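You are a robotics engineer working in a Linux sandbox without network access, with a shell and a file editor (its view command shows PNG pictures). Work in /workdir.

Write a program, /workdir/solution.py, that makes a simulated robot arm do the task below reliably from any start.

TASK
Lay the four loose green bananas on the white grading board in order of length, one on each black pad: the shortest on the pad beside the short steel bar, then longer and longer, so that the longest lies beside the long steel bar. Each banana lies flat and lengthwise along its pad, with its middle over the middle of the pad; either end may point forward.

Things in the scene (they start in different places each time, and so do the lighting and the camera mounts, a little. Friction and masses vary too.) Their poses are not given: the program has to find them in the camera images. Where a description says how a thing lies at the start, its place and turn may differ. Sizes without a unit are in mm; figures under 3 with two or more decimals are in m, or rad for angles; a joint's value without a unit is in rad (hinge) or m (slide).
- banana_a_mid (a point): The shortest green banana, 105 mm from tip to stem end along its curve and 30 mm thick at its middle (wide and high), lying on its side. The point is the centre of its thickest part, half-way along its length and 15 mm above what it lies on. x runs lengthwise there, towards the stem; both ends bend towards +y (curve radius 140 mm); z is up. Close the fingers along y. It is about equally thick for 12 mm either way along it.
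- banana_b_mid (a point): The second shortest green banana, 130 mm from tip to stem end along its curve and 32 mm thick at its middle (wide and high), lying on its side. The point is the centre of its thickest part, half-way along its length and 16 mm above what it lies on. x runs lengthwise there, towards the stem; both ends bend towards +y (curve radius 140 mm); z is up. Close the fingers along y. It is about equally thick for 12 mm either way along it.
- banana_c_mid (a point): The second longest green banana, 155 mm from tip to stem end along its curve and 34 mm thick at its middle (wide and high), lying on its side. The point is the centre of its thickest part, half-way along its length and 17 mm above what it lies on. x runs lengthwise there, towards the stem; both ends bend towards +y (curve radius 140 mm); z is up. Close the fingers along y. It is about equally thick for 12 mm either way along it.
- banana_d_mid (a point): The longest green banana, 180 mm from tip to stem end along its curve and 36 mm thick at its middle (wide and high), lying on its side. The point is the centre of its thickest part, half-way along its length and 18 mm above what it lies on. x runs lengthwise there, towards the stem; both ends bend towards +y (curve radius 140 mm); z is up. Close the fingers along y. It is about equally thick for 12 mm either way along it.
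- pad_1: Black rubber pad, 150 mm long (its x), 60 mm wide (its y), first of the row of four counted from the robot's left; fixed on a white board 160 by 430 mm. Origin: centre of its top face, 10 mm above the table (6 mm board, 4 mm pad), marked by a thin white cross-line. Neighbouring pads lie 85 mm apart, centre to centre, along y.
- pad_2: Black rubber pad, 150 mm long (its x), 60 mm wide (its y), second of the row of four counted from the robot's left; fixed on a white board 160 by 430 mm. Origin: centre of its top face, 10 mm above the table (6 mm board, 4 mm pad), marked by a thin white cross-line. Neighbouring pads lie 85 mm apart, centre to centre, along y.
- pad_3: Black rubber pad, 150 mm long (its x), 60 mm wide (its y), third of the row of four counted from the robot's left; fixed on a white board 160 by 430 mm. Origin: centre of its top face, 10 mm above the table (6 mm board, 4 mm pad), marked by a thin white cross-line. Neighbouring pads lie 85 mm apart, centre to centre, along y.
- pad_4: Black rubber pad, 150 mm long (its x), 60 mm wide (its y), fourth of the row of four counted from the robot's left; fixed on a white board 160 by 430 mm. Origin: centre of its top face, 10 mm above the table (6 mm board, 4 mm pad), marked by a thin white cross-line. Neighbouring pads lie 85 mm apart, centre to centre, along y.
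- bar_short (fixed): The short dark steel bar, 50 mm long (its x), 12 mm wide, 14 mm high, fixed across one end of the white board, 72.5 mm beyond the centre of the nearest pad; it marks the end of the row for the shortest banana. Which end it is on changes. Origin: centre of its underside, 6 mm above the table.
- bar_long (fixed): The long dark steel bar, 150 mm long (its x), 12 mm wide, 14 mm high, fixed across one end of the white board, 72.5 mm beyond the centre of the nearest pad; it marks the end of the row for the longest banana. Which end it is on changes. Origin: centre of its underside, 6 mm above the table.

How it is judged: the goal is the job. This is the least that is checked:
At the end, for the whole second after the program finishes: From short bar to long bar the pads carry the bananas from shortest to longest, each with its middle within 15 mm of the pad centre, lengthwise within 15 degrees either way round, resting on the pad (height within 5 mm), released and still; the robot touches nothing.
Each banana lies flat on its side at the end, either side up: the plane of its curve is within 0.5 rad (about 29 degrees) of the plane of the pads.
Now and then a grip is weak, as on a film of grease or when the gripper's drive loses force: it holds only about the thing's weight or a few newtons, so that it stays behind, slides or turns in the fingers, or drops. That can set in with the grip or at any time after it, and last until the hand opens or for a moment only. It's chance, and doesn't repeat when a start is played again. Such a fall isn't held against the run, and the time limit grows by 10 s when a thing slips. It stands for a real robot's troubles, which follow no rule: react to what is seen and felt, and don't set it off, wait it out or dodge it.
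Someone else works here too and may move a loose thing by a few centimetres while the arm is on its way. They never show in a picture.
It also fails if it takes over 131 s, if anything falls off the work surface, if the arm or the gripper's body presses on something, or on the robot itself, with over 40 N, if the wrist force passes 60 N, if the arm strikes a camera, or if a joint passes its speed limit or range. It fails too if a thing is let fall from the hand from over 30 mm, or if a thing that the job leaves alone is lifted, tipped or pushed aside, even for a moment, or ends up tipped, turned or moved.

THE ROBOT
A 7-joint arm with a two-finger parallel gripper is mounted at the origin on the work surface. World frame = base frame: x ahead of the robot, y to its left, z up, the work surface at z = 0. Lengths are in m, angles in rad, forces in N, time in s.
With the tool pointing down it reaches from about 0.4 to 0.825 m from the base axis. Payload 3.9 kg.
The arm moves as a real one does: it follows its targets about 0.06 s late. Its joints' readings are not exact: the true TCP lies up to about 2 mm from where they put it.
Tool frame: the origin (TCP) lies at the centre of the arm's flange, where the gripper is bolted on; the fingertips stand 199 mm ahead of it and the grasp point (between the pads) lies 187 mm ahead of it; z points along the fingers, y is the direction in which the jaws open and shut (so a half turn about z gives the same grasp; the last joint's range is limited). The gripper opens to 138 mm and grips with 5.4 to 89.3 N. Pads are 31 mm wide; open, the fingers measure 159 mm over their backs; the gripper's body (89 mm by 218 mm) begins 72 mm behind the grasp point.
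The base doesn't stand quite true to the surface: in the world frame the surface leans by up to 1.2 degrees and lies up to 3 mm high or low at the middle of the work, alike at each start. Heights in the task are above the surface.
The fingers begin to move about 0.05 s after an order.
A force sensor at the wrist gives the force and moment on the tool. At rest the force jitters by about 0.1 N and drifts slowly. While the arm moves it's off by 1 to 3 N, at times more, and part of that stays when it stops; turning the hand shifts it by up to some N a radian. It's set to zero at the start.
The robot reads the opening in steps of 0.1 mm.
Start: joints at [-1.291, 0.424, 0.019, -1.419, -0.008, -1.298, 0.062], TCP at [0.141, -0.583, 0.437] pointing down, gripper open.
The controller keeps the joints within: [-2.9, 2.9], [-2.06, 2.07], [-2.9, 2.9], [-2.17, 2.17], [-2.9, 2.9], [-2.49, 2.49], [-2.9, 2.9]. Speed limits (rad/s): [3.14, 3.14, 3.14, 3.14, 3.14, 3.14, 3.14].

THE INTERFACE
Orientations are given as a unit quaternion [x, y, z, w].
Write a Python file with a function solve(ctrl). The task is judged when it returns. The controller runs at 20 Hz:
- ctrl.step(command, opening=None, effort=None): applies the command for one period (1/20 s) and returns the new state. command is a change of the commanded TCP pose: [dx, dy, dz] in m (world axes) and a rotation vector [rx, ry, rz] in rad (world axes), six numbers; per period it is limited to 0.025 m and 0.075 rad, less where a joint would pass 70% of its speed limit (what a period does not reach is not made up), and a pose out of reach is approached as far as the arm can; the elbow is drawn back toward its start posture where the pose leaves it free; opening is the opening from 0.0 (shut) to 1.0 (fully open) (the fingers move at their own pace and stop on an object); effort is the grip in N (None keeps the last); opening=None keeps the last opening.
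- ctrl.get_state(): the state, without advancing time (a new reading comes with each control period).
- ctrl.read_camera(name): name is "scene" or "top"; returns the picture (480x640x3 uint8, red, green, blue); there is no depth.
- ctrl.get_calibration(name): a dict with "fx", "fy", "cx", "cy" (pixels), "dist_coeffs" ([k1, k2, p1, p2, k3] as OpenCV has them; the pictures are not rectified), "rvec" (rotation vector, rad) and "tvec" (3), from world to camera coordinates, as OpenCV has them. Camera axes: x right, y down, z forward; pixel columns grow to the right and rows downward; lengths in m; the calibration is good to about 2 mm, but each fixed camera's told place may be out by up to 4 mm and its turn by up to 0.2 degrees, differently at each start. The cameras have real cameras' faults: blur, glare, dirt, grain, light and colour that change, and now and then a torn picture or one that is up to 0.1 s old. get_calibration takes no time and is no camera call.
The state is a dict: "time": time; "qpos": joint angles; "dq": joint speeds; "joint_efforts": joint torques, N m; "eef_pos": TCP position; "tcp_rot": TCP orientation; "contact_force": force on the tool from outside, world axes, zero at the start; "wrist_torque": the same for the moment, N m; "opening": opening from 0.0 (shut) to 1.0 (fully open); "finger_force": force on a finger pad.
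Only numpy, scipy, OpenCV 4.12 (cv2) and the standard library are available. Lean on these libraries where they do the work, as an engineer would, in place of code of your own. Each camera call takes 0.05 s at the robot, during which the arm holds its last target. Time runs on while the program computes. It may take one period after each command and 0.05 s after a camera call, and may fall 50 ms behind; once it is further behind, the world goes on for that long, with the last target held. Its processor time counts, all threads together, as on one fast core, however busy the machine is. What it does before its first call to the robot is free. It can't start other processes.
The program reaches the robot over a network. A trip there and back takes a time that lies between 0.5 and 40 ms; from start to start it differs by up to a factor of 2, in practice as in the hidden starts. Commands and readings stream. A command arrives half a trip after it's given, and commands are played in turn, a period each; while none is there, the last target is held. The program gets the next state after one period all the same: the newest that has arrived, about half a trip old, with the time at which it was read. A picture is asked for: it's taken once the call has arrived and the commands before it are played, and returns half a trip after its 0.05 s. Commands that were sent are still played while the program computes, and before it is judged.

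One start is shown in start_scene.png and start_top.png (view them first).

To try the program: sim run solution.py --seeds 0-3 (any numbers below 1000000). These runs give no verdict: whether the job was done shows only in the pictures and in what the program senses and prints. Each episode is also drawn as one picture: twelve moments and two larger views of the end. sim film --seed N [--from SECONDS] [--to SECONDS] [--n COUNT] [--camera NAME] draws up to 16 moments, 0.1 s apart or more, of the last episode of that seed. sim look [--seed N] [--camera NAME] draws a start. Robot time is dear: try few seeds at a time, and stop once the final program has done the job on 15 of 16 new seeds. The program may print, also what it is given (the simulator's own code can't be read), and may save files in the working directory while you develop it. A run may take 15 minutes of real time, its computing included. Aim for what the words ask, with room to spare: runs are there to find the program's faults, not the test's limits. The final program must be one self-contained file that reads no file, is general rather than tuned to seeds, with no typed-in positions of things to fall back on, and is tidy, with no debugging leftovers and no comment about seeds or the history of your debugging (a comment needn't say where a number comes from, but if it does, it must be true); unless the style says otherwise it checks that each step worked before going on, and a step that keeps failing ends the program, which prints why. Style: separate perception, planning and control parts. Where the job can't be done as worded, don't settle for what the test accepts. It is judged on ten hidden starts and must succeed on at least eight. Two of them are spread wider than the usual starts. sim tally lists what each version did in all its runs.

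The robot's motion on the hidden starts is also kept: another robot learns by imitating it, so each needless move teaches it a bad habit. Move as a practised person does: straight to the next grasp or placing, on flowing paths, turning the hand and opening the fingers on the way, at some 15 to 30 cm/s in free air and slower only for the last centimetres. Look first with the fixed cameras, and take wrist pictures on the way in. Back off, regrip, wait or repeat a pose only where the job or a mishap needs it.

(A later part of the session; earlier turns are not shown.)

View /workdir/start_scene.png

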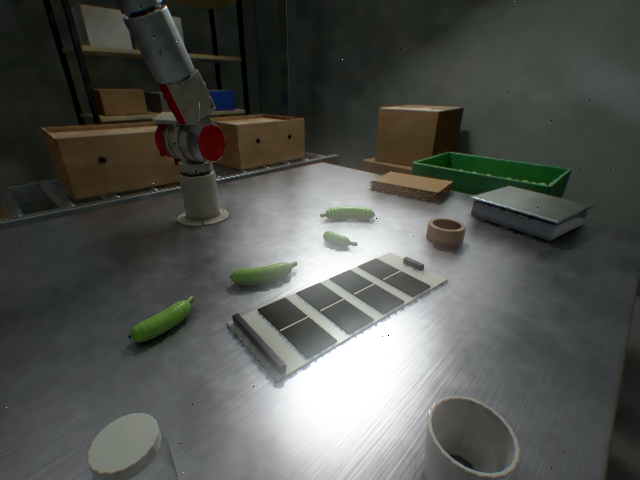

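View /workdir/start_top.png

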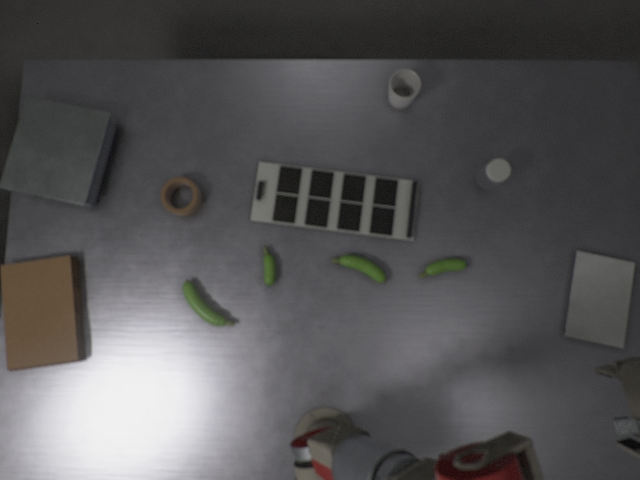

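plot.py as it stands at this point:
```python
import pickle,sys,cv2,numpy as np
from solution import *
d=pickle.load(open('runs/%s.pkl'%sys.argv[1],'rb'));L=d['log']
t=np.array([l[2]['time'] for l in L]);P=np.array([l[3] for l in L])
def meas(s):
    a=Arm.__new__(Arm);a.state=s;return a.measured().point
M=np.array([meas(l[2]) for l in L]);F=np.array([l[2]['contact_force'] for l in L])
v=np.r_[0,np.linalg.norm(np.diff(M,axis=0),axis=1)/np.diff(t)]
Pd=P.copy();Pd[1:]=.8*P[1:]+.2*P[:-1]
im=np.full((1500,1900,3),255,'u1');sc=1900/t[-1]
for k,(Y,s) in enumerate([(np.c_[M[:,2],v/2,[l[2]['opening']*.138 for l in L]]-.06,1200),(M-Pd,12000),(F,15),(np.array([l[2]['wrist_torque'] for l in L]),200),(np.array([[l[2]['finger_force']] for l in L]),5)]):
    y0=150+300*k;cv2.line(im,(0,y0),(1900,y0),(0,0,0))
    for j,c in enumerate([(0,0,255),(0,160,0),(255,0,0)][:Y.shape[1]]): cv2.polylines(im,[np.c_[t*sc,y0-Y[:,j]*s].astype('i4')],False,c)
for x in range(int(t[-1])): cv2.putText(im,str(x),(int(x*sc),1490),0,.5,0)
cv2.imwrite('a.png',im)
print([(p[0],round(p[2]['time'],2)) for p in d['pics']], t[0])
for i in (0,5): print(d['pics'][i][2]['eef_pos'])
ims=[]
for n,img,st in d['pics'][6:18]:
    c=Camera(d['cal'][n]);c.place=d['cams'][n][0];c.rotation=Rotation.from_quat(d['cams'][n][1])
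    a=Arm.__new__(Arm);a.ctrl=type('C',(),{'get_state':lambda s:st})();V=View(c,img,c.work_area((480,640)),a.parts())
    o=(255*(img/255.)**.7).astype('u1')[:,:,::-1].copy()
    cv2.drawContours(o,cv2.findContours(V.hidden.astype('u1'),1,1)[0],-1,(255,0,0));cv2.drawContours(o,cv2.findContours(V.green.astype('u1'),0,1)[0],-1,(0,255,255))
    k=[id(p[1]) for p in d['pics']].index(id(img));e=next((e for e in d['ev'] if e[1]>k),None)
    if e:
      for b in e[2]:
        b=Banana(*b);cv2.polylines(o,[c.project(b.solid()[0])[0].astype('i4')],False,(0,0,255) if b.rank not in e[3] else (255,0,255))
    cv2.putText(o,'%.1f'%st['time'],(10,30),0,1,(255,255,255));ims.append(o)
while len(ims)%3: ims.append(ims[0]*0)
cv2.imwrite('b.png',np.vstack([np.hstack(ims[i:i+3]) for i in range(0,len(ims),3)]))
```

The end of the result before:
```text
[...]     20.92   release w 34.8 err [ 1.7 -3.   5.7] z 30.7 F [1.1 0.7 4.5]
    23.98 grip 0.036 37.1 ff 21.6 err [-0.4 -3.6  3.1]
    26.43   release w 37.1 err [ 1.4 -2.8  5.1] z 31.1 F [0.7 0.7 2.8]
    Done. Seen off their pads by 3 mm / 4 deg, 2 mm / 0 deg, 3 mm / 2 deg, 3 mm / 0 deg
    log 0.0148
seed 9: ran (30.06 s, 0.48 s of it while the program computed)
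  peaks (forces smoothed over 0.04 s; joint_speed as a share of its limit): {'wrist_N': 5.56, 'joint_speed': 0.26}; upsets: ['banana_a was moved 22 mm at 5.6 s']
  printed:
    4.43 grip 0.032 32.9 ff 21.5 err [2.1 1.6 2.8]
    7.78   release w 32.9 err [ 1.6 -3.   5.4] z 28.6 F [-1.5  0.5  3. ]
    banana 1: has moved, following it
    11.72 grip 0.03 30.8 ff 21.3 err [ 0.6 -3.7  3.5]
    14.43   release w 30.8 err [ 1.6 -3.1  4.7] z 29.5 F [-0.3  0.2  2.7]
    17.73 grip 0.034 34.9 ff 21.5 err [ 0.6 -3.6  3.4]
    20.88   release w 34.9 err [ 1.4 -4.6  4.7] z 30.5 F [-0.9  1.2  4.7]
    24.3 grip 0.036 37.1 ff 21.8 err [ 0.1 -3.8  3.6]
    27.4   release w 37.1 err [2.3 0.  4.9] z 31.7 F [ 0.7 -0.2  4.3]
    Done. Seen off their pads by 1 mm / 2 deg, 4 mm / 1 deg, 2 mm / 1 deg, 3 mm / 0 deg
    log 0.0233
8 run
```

```bash
cd /workdir; sed -i "s/d\['pics'\]\[6:18\]/d['pics'][6:][int(sys.argv[2]) if len(sys.argv)>2 else 0:][:9]/" plot.py; python3 plot.py 0.0035 >/dev/null; cp b.png c.png;  python3 plot.py 0.0201
```

View /workdir/c.png

View /workdir/b.png

```text
[('top', 0.12), ('top', 0.17), ('top', 0.23), ('scene', 0.28), ('scene', 0.33), ('scene', 0.39), ('scene', 3.2), ('scene', 3.26), ('scene', 9.92), ('scene', 16.49), ('scene', 16.69), ('scene', 23.82), ('scene', 29.93), ('scene', 34.49), ('scene', 34.6), ('top', 37.02), ('scene', 37.08), ('scene', 40.23), ('scene', 44.55), ('scene', 44.74), ('scene', 45.55), ('scene', 50.1), ('scene', 50.23), ('top', 52.59), ('scene', 52.64), ('scene', 55.47), ('scene', 55.58), ('scene', 56.78), ('top', 61.14), ('scene', 61.2), ('scene', 64.39), ('scene', 64.5), ('scene', 68.76), ('scene', 68.95), ('scene', 69.6), ('scene', 74.63), ('scene', 78.7), ('scene', 78.81), ('top', 81.67), ('scene', 81.72)] 0.6917
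[ 0.14136569 -0.58126686  0.43352987]
[ 0.14145585 -0.58124467  0.43354198]
```

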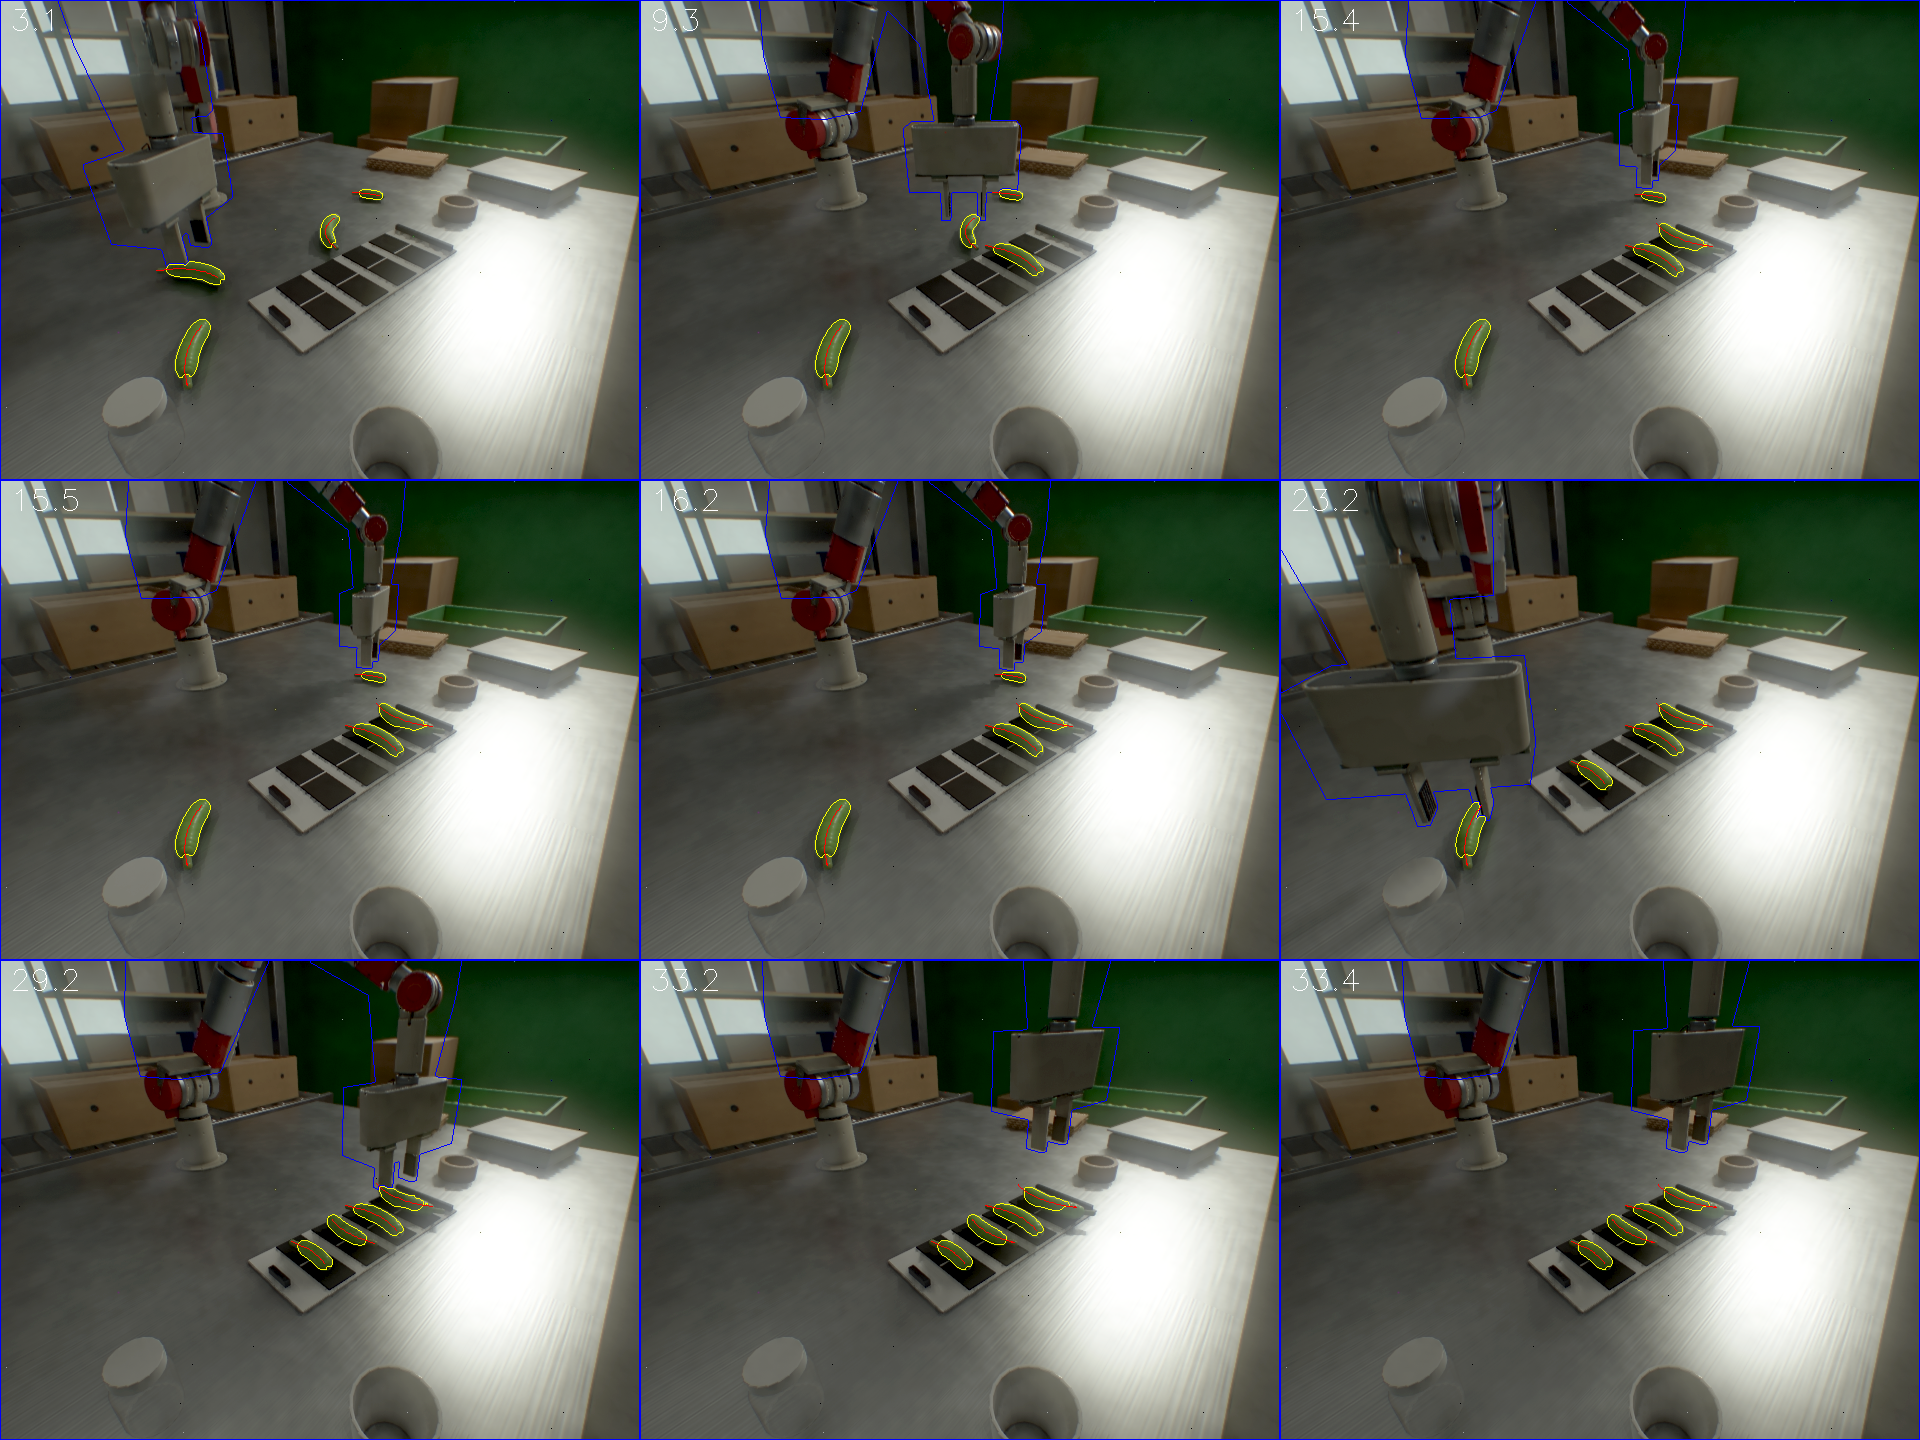

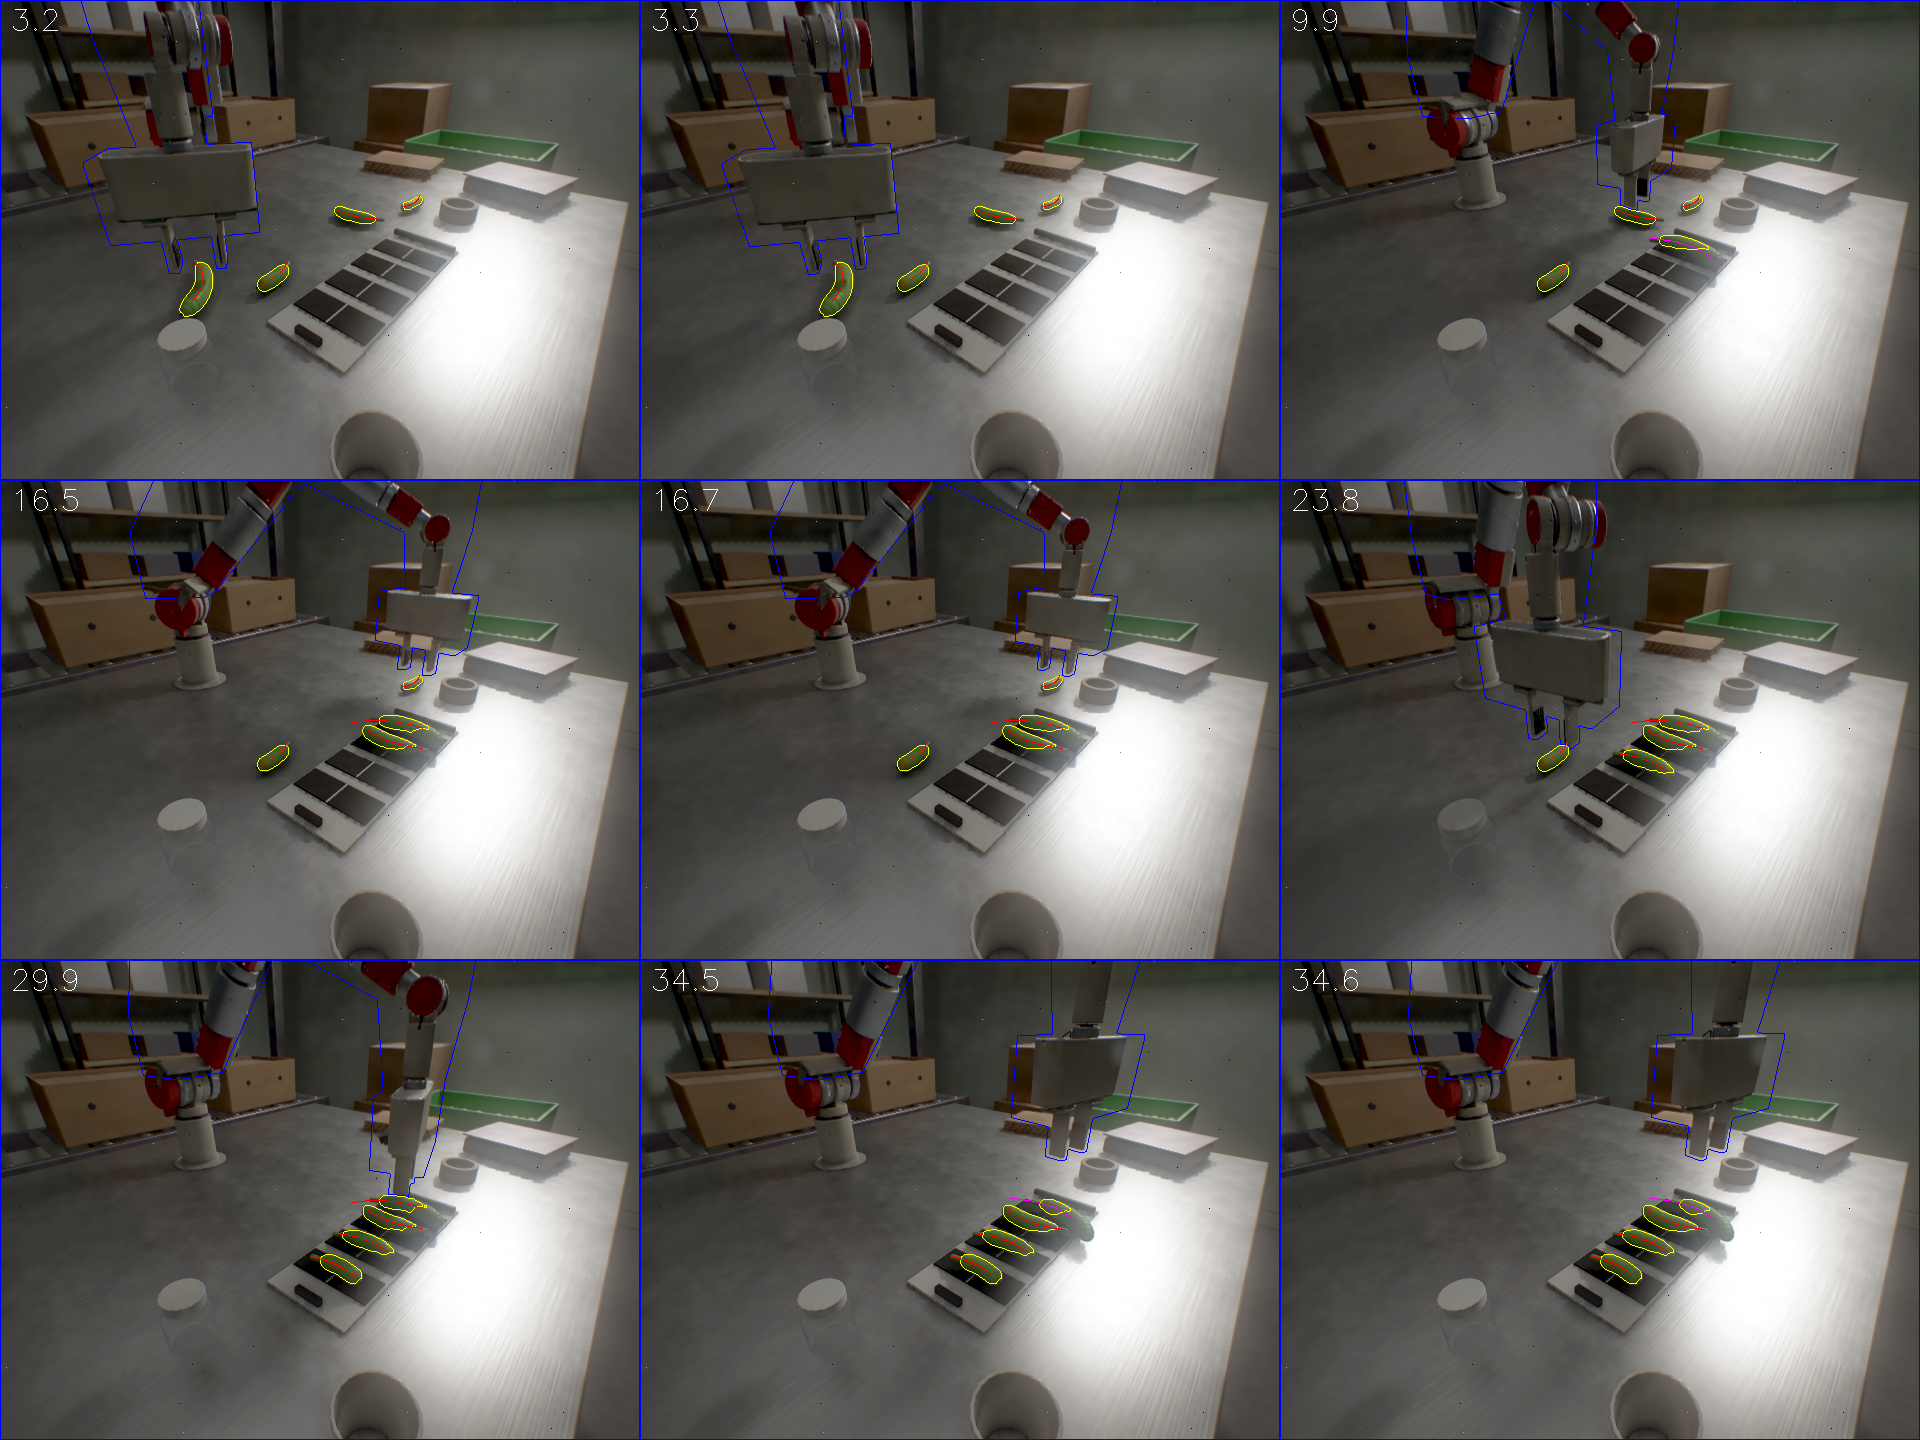

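```bash
cd /workdir; cat > z3.py <<'E'
import pickle,glob,cv2,numpy as np
def feats(im):
    sm=cv2.GaussianBlur(im.astype('f4'),(5,5),0.8)
    w=sm[180:400:4,60:460:4].reshape(-1,3)+1; m=np.median(w/w[:,1:2],0)
    sm=sm/m
    def sc(x,c=60):
        r,g,b=cv2.split(x);return np.minimum(np.minimum(g-b,2.5*(g-r)),3*(r-b))/(g+c)
    a=sc(sm)
    lin=(sm/255)**2.2
    dark=cv2.blur(cv2.erode(cv2.blur(lin.min(2),(3,3)),np.ones((15,15),'u1')),(15,15))
    x=np.maximum(lin-.85*np.minimum(dark,lin.min(2))[...,None],0)**(1/2.2)*255
    b=sc(x.astype('f4'))
    x=(lin-.9*lin.min(2)[...,None])**(1/2.2)*255
    return a,b,sc(x.astype('f4'))
rows=[]
for k,i in(('0.0035',11),('0.0201',11),('0.0201',13),('0.0064',10),('0.0040',10),('0.0233',7)):
    im=pickle.load(open(f'runs/{k}.pkl','rb'))['pics'][i][1];sl=np.s_[170:340,230:480]
    rows.append(np.hstack([im[sl][:,:,::-1]]+[cv2.applyColorMap((np.clip(f[sl]/cv2.blur(f[sl],(5,5)).max(),0,1)*255).astype('u1'),cv2.COLORMAP_TURBO) for f in feats(im)]))
cv2.imwrite('a.png',cv2.resize(np.vstack(rows),None,fx=2,fy=2))
E
python3 z3.py
```

View /workdir/a.png

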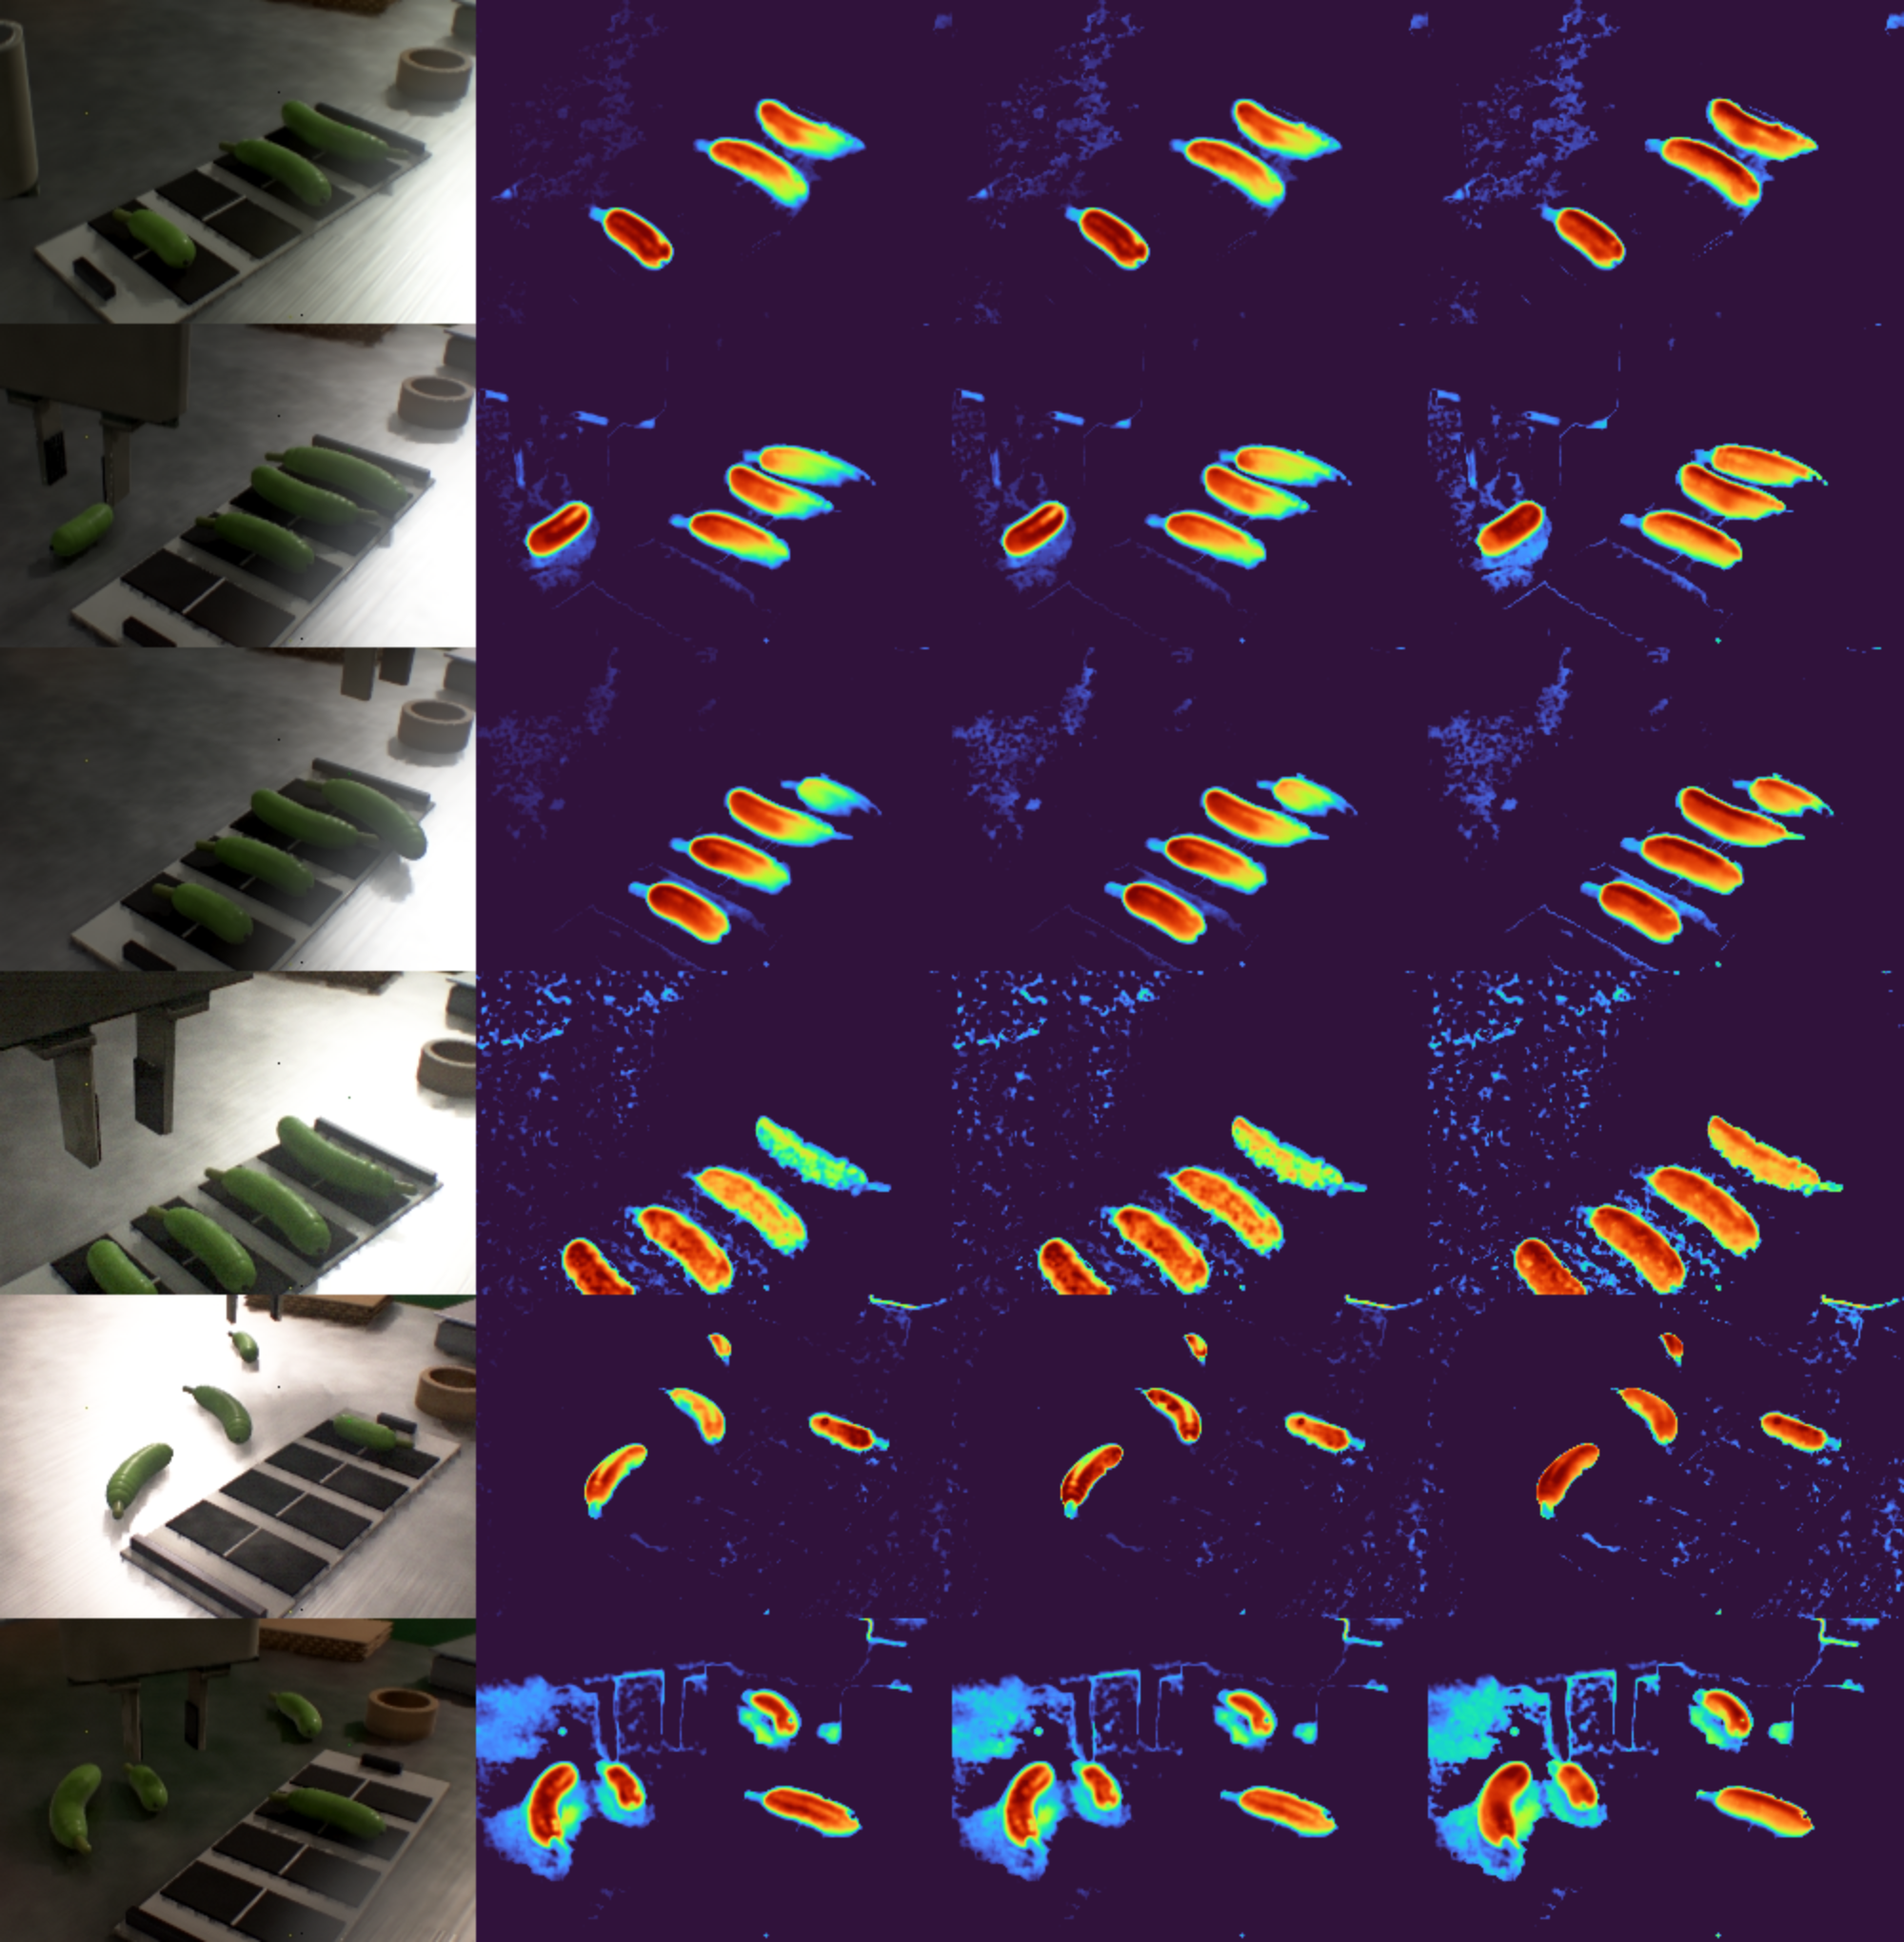

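```bash
cd /workdir; python3 - <<'E'
s=open('z3.py').read()
a=s.index("    def sc");b=s.index("rows=[]")
s=s[:a]+'''    r,g,b=cv2.split(sm);print(m)
    haze=cv2.blur(cv2.erode(cv2.blur(b,(3,3)),np.ones((9,9),'u1')),(5,5))
    f1=np.minimum(np.minimum(g-b,2.5*(g-r)),3*(r-b)+b*b/100)/(g+60)
    f2=np.minimum(np.minimum(g-b+.12*haze,2.5*(g-r)),3*(r-b)+b*b/100)/(g-.7*haze+60)
    f3=np.minimum(np.minimum(g-b+b*b/1000,2.5*(g-r)),3*(r-b)+b*b/100)/(g-b+75)
    return f1,f2,f3
'''+s[b:]
open('z3.py','w').write(s)
import pickle,cv2
im=pickle.load(open('runs/0.0201.pkl','rb'))['pics'][13][1];im=cv2.blur(im,(3,3))
for x,y in((410,246),(425,251),(435,259),(445,268),(447,273),(345,290),(395,285),(470,290),(250,250)):print(x,y,im[y,x])
E
python3 z3.py
```

View /workdir/a.png

```text
410 246 [54 65 42]
425 251 [70 81 62]
435 259 [81 92 77]
445 268 [ 99 110  98]
447 273 [ 99 108 102]
345 290 [0 0 0]
395 285 [63 65 60]
470 290 [255 255 255]
250 250 [44 44 40]
[0.98508847 1.         0.8899289 ]
[1.0158281 1.        0.9469403]
[1.0144438  1.         0.95343375]
[1.0094602  1.         0.92217445]
[1.0815251 1.        0.9557045]
[1.1358018 1.        0.7998967]
```

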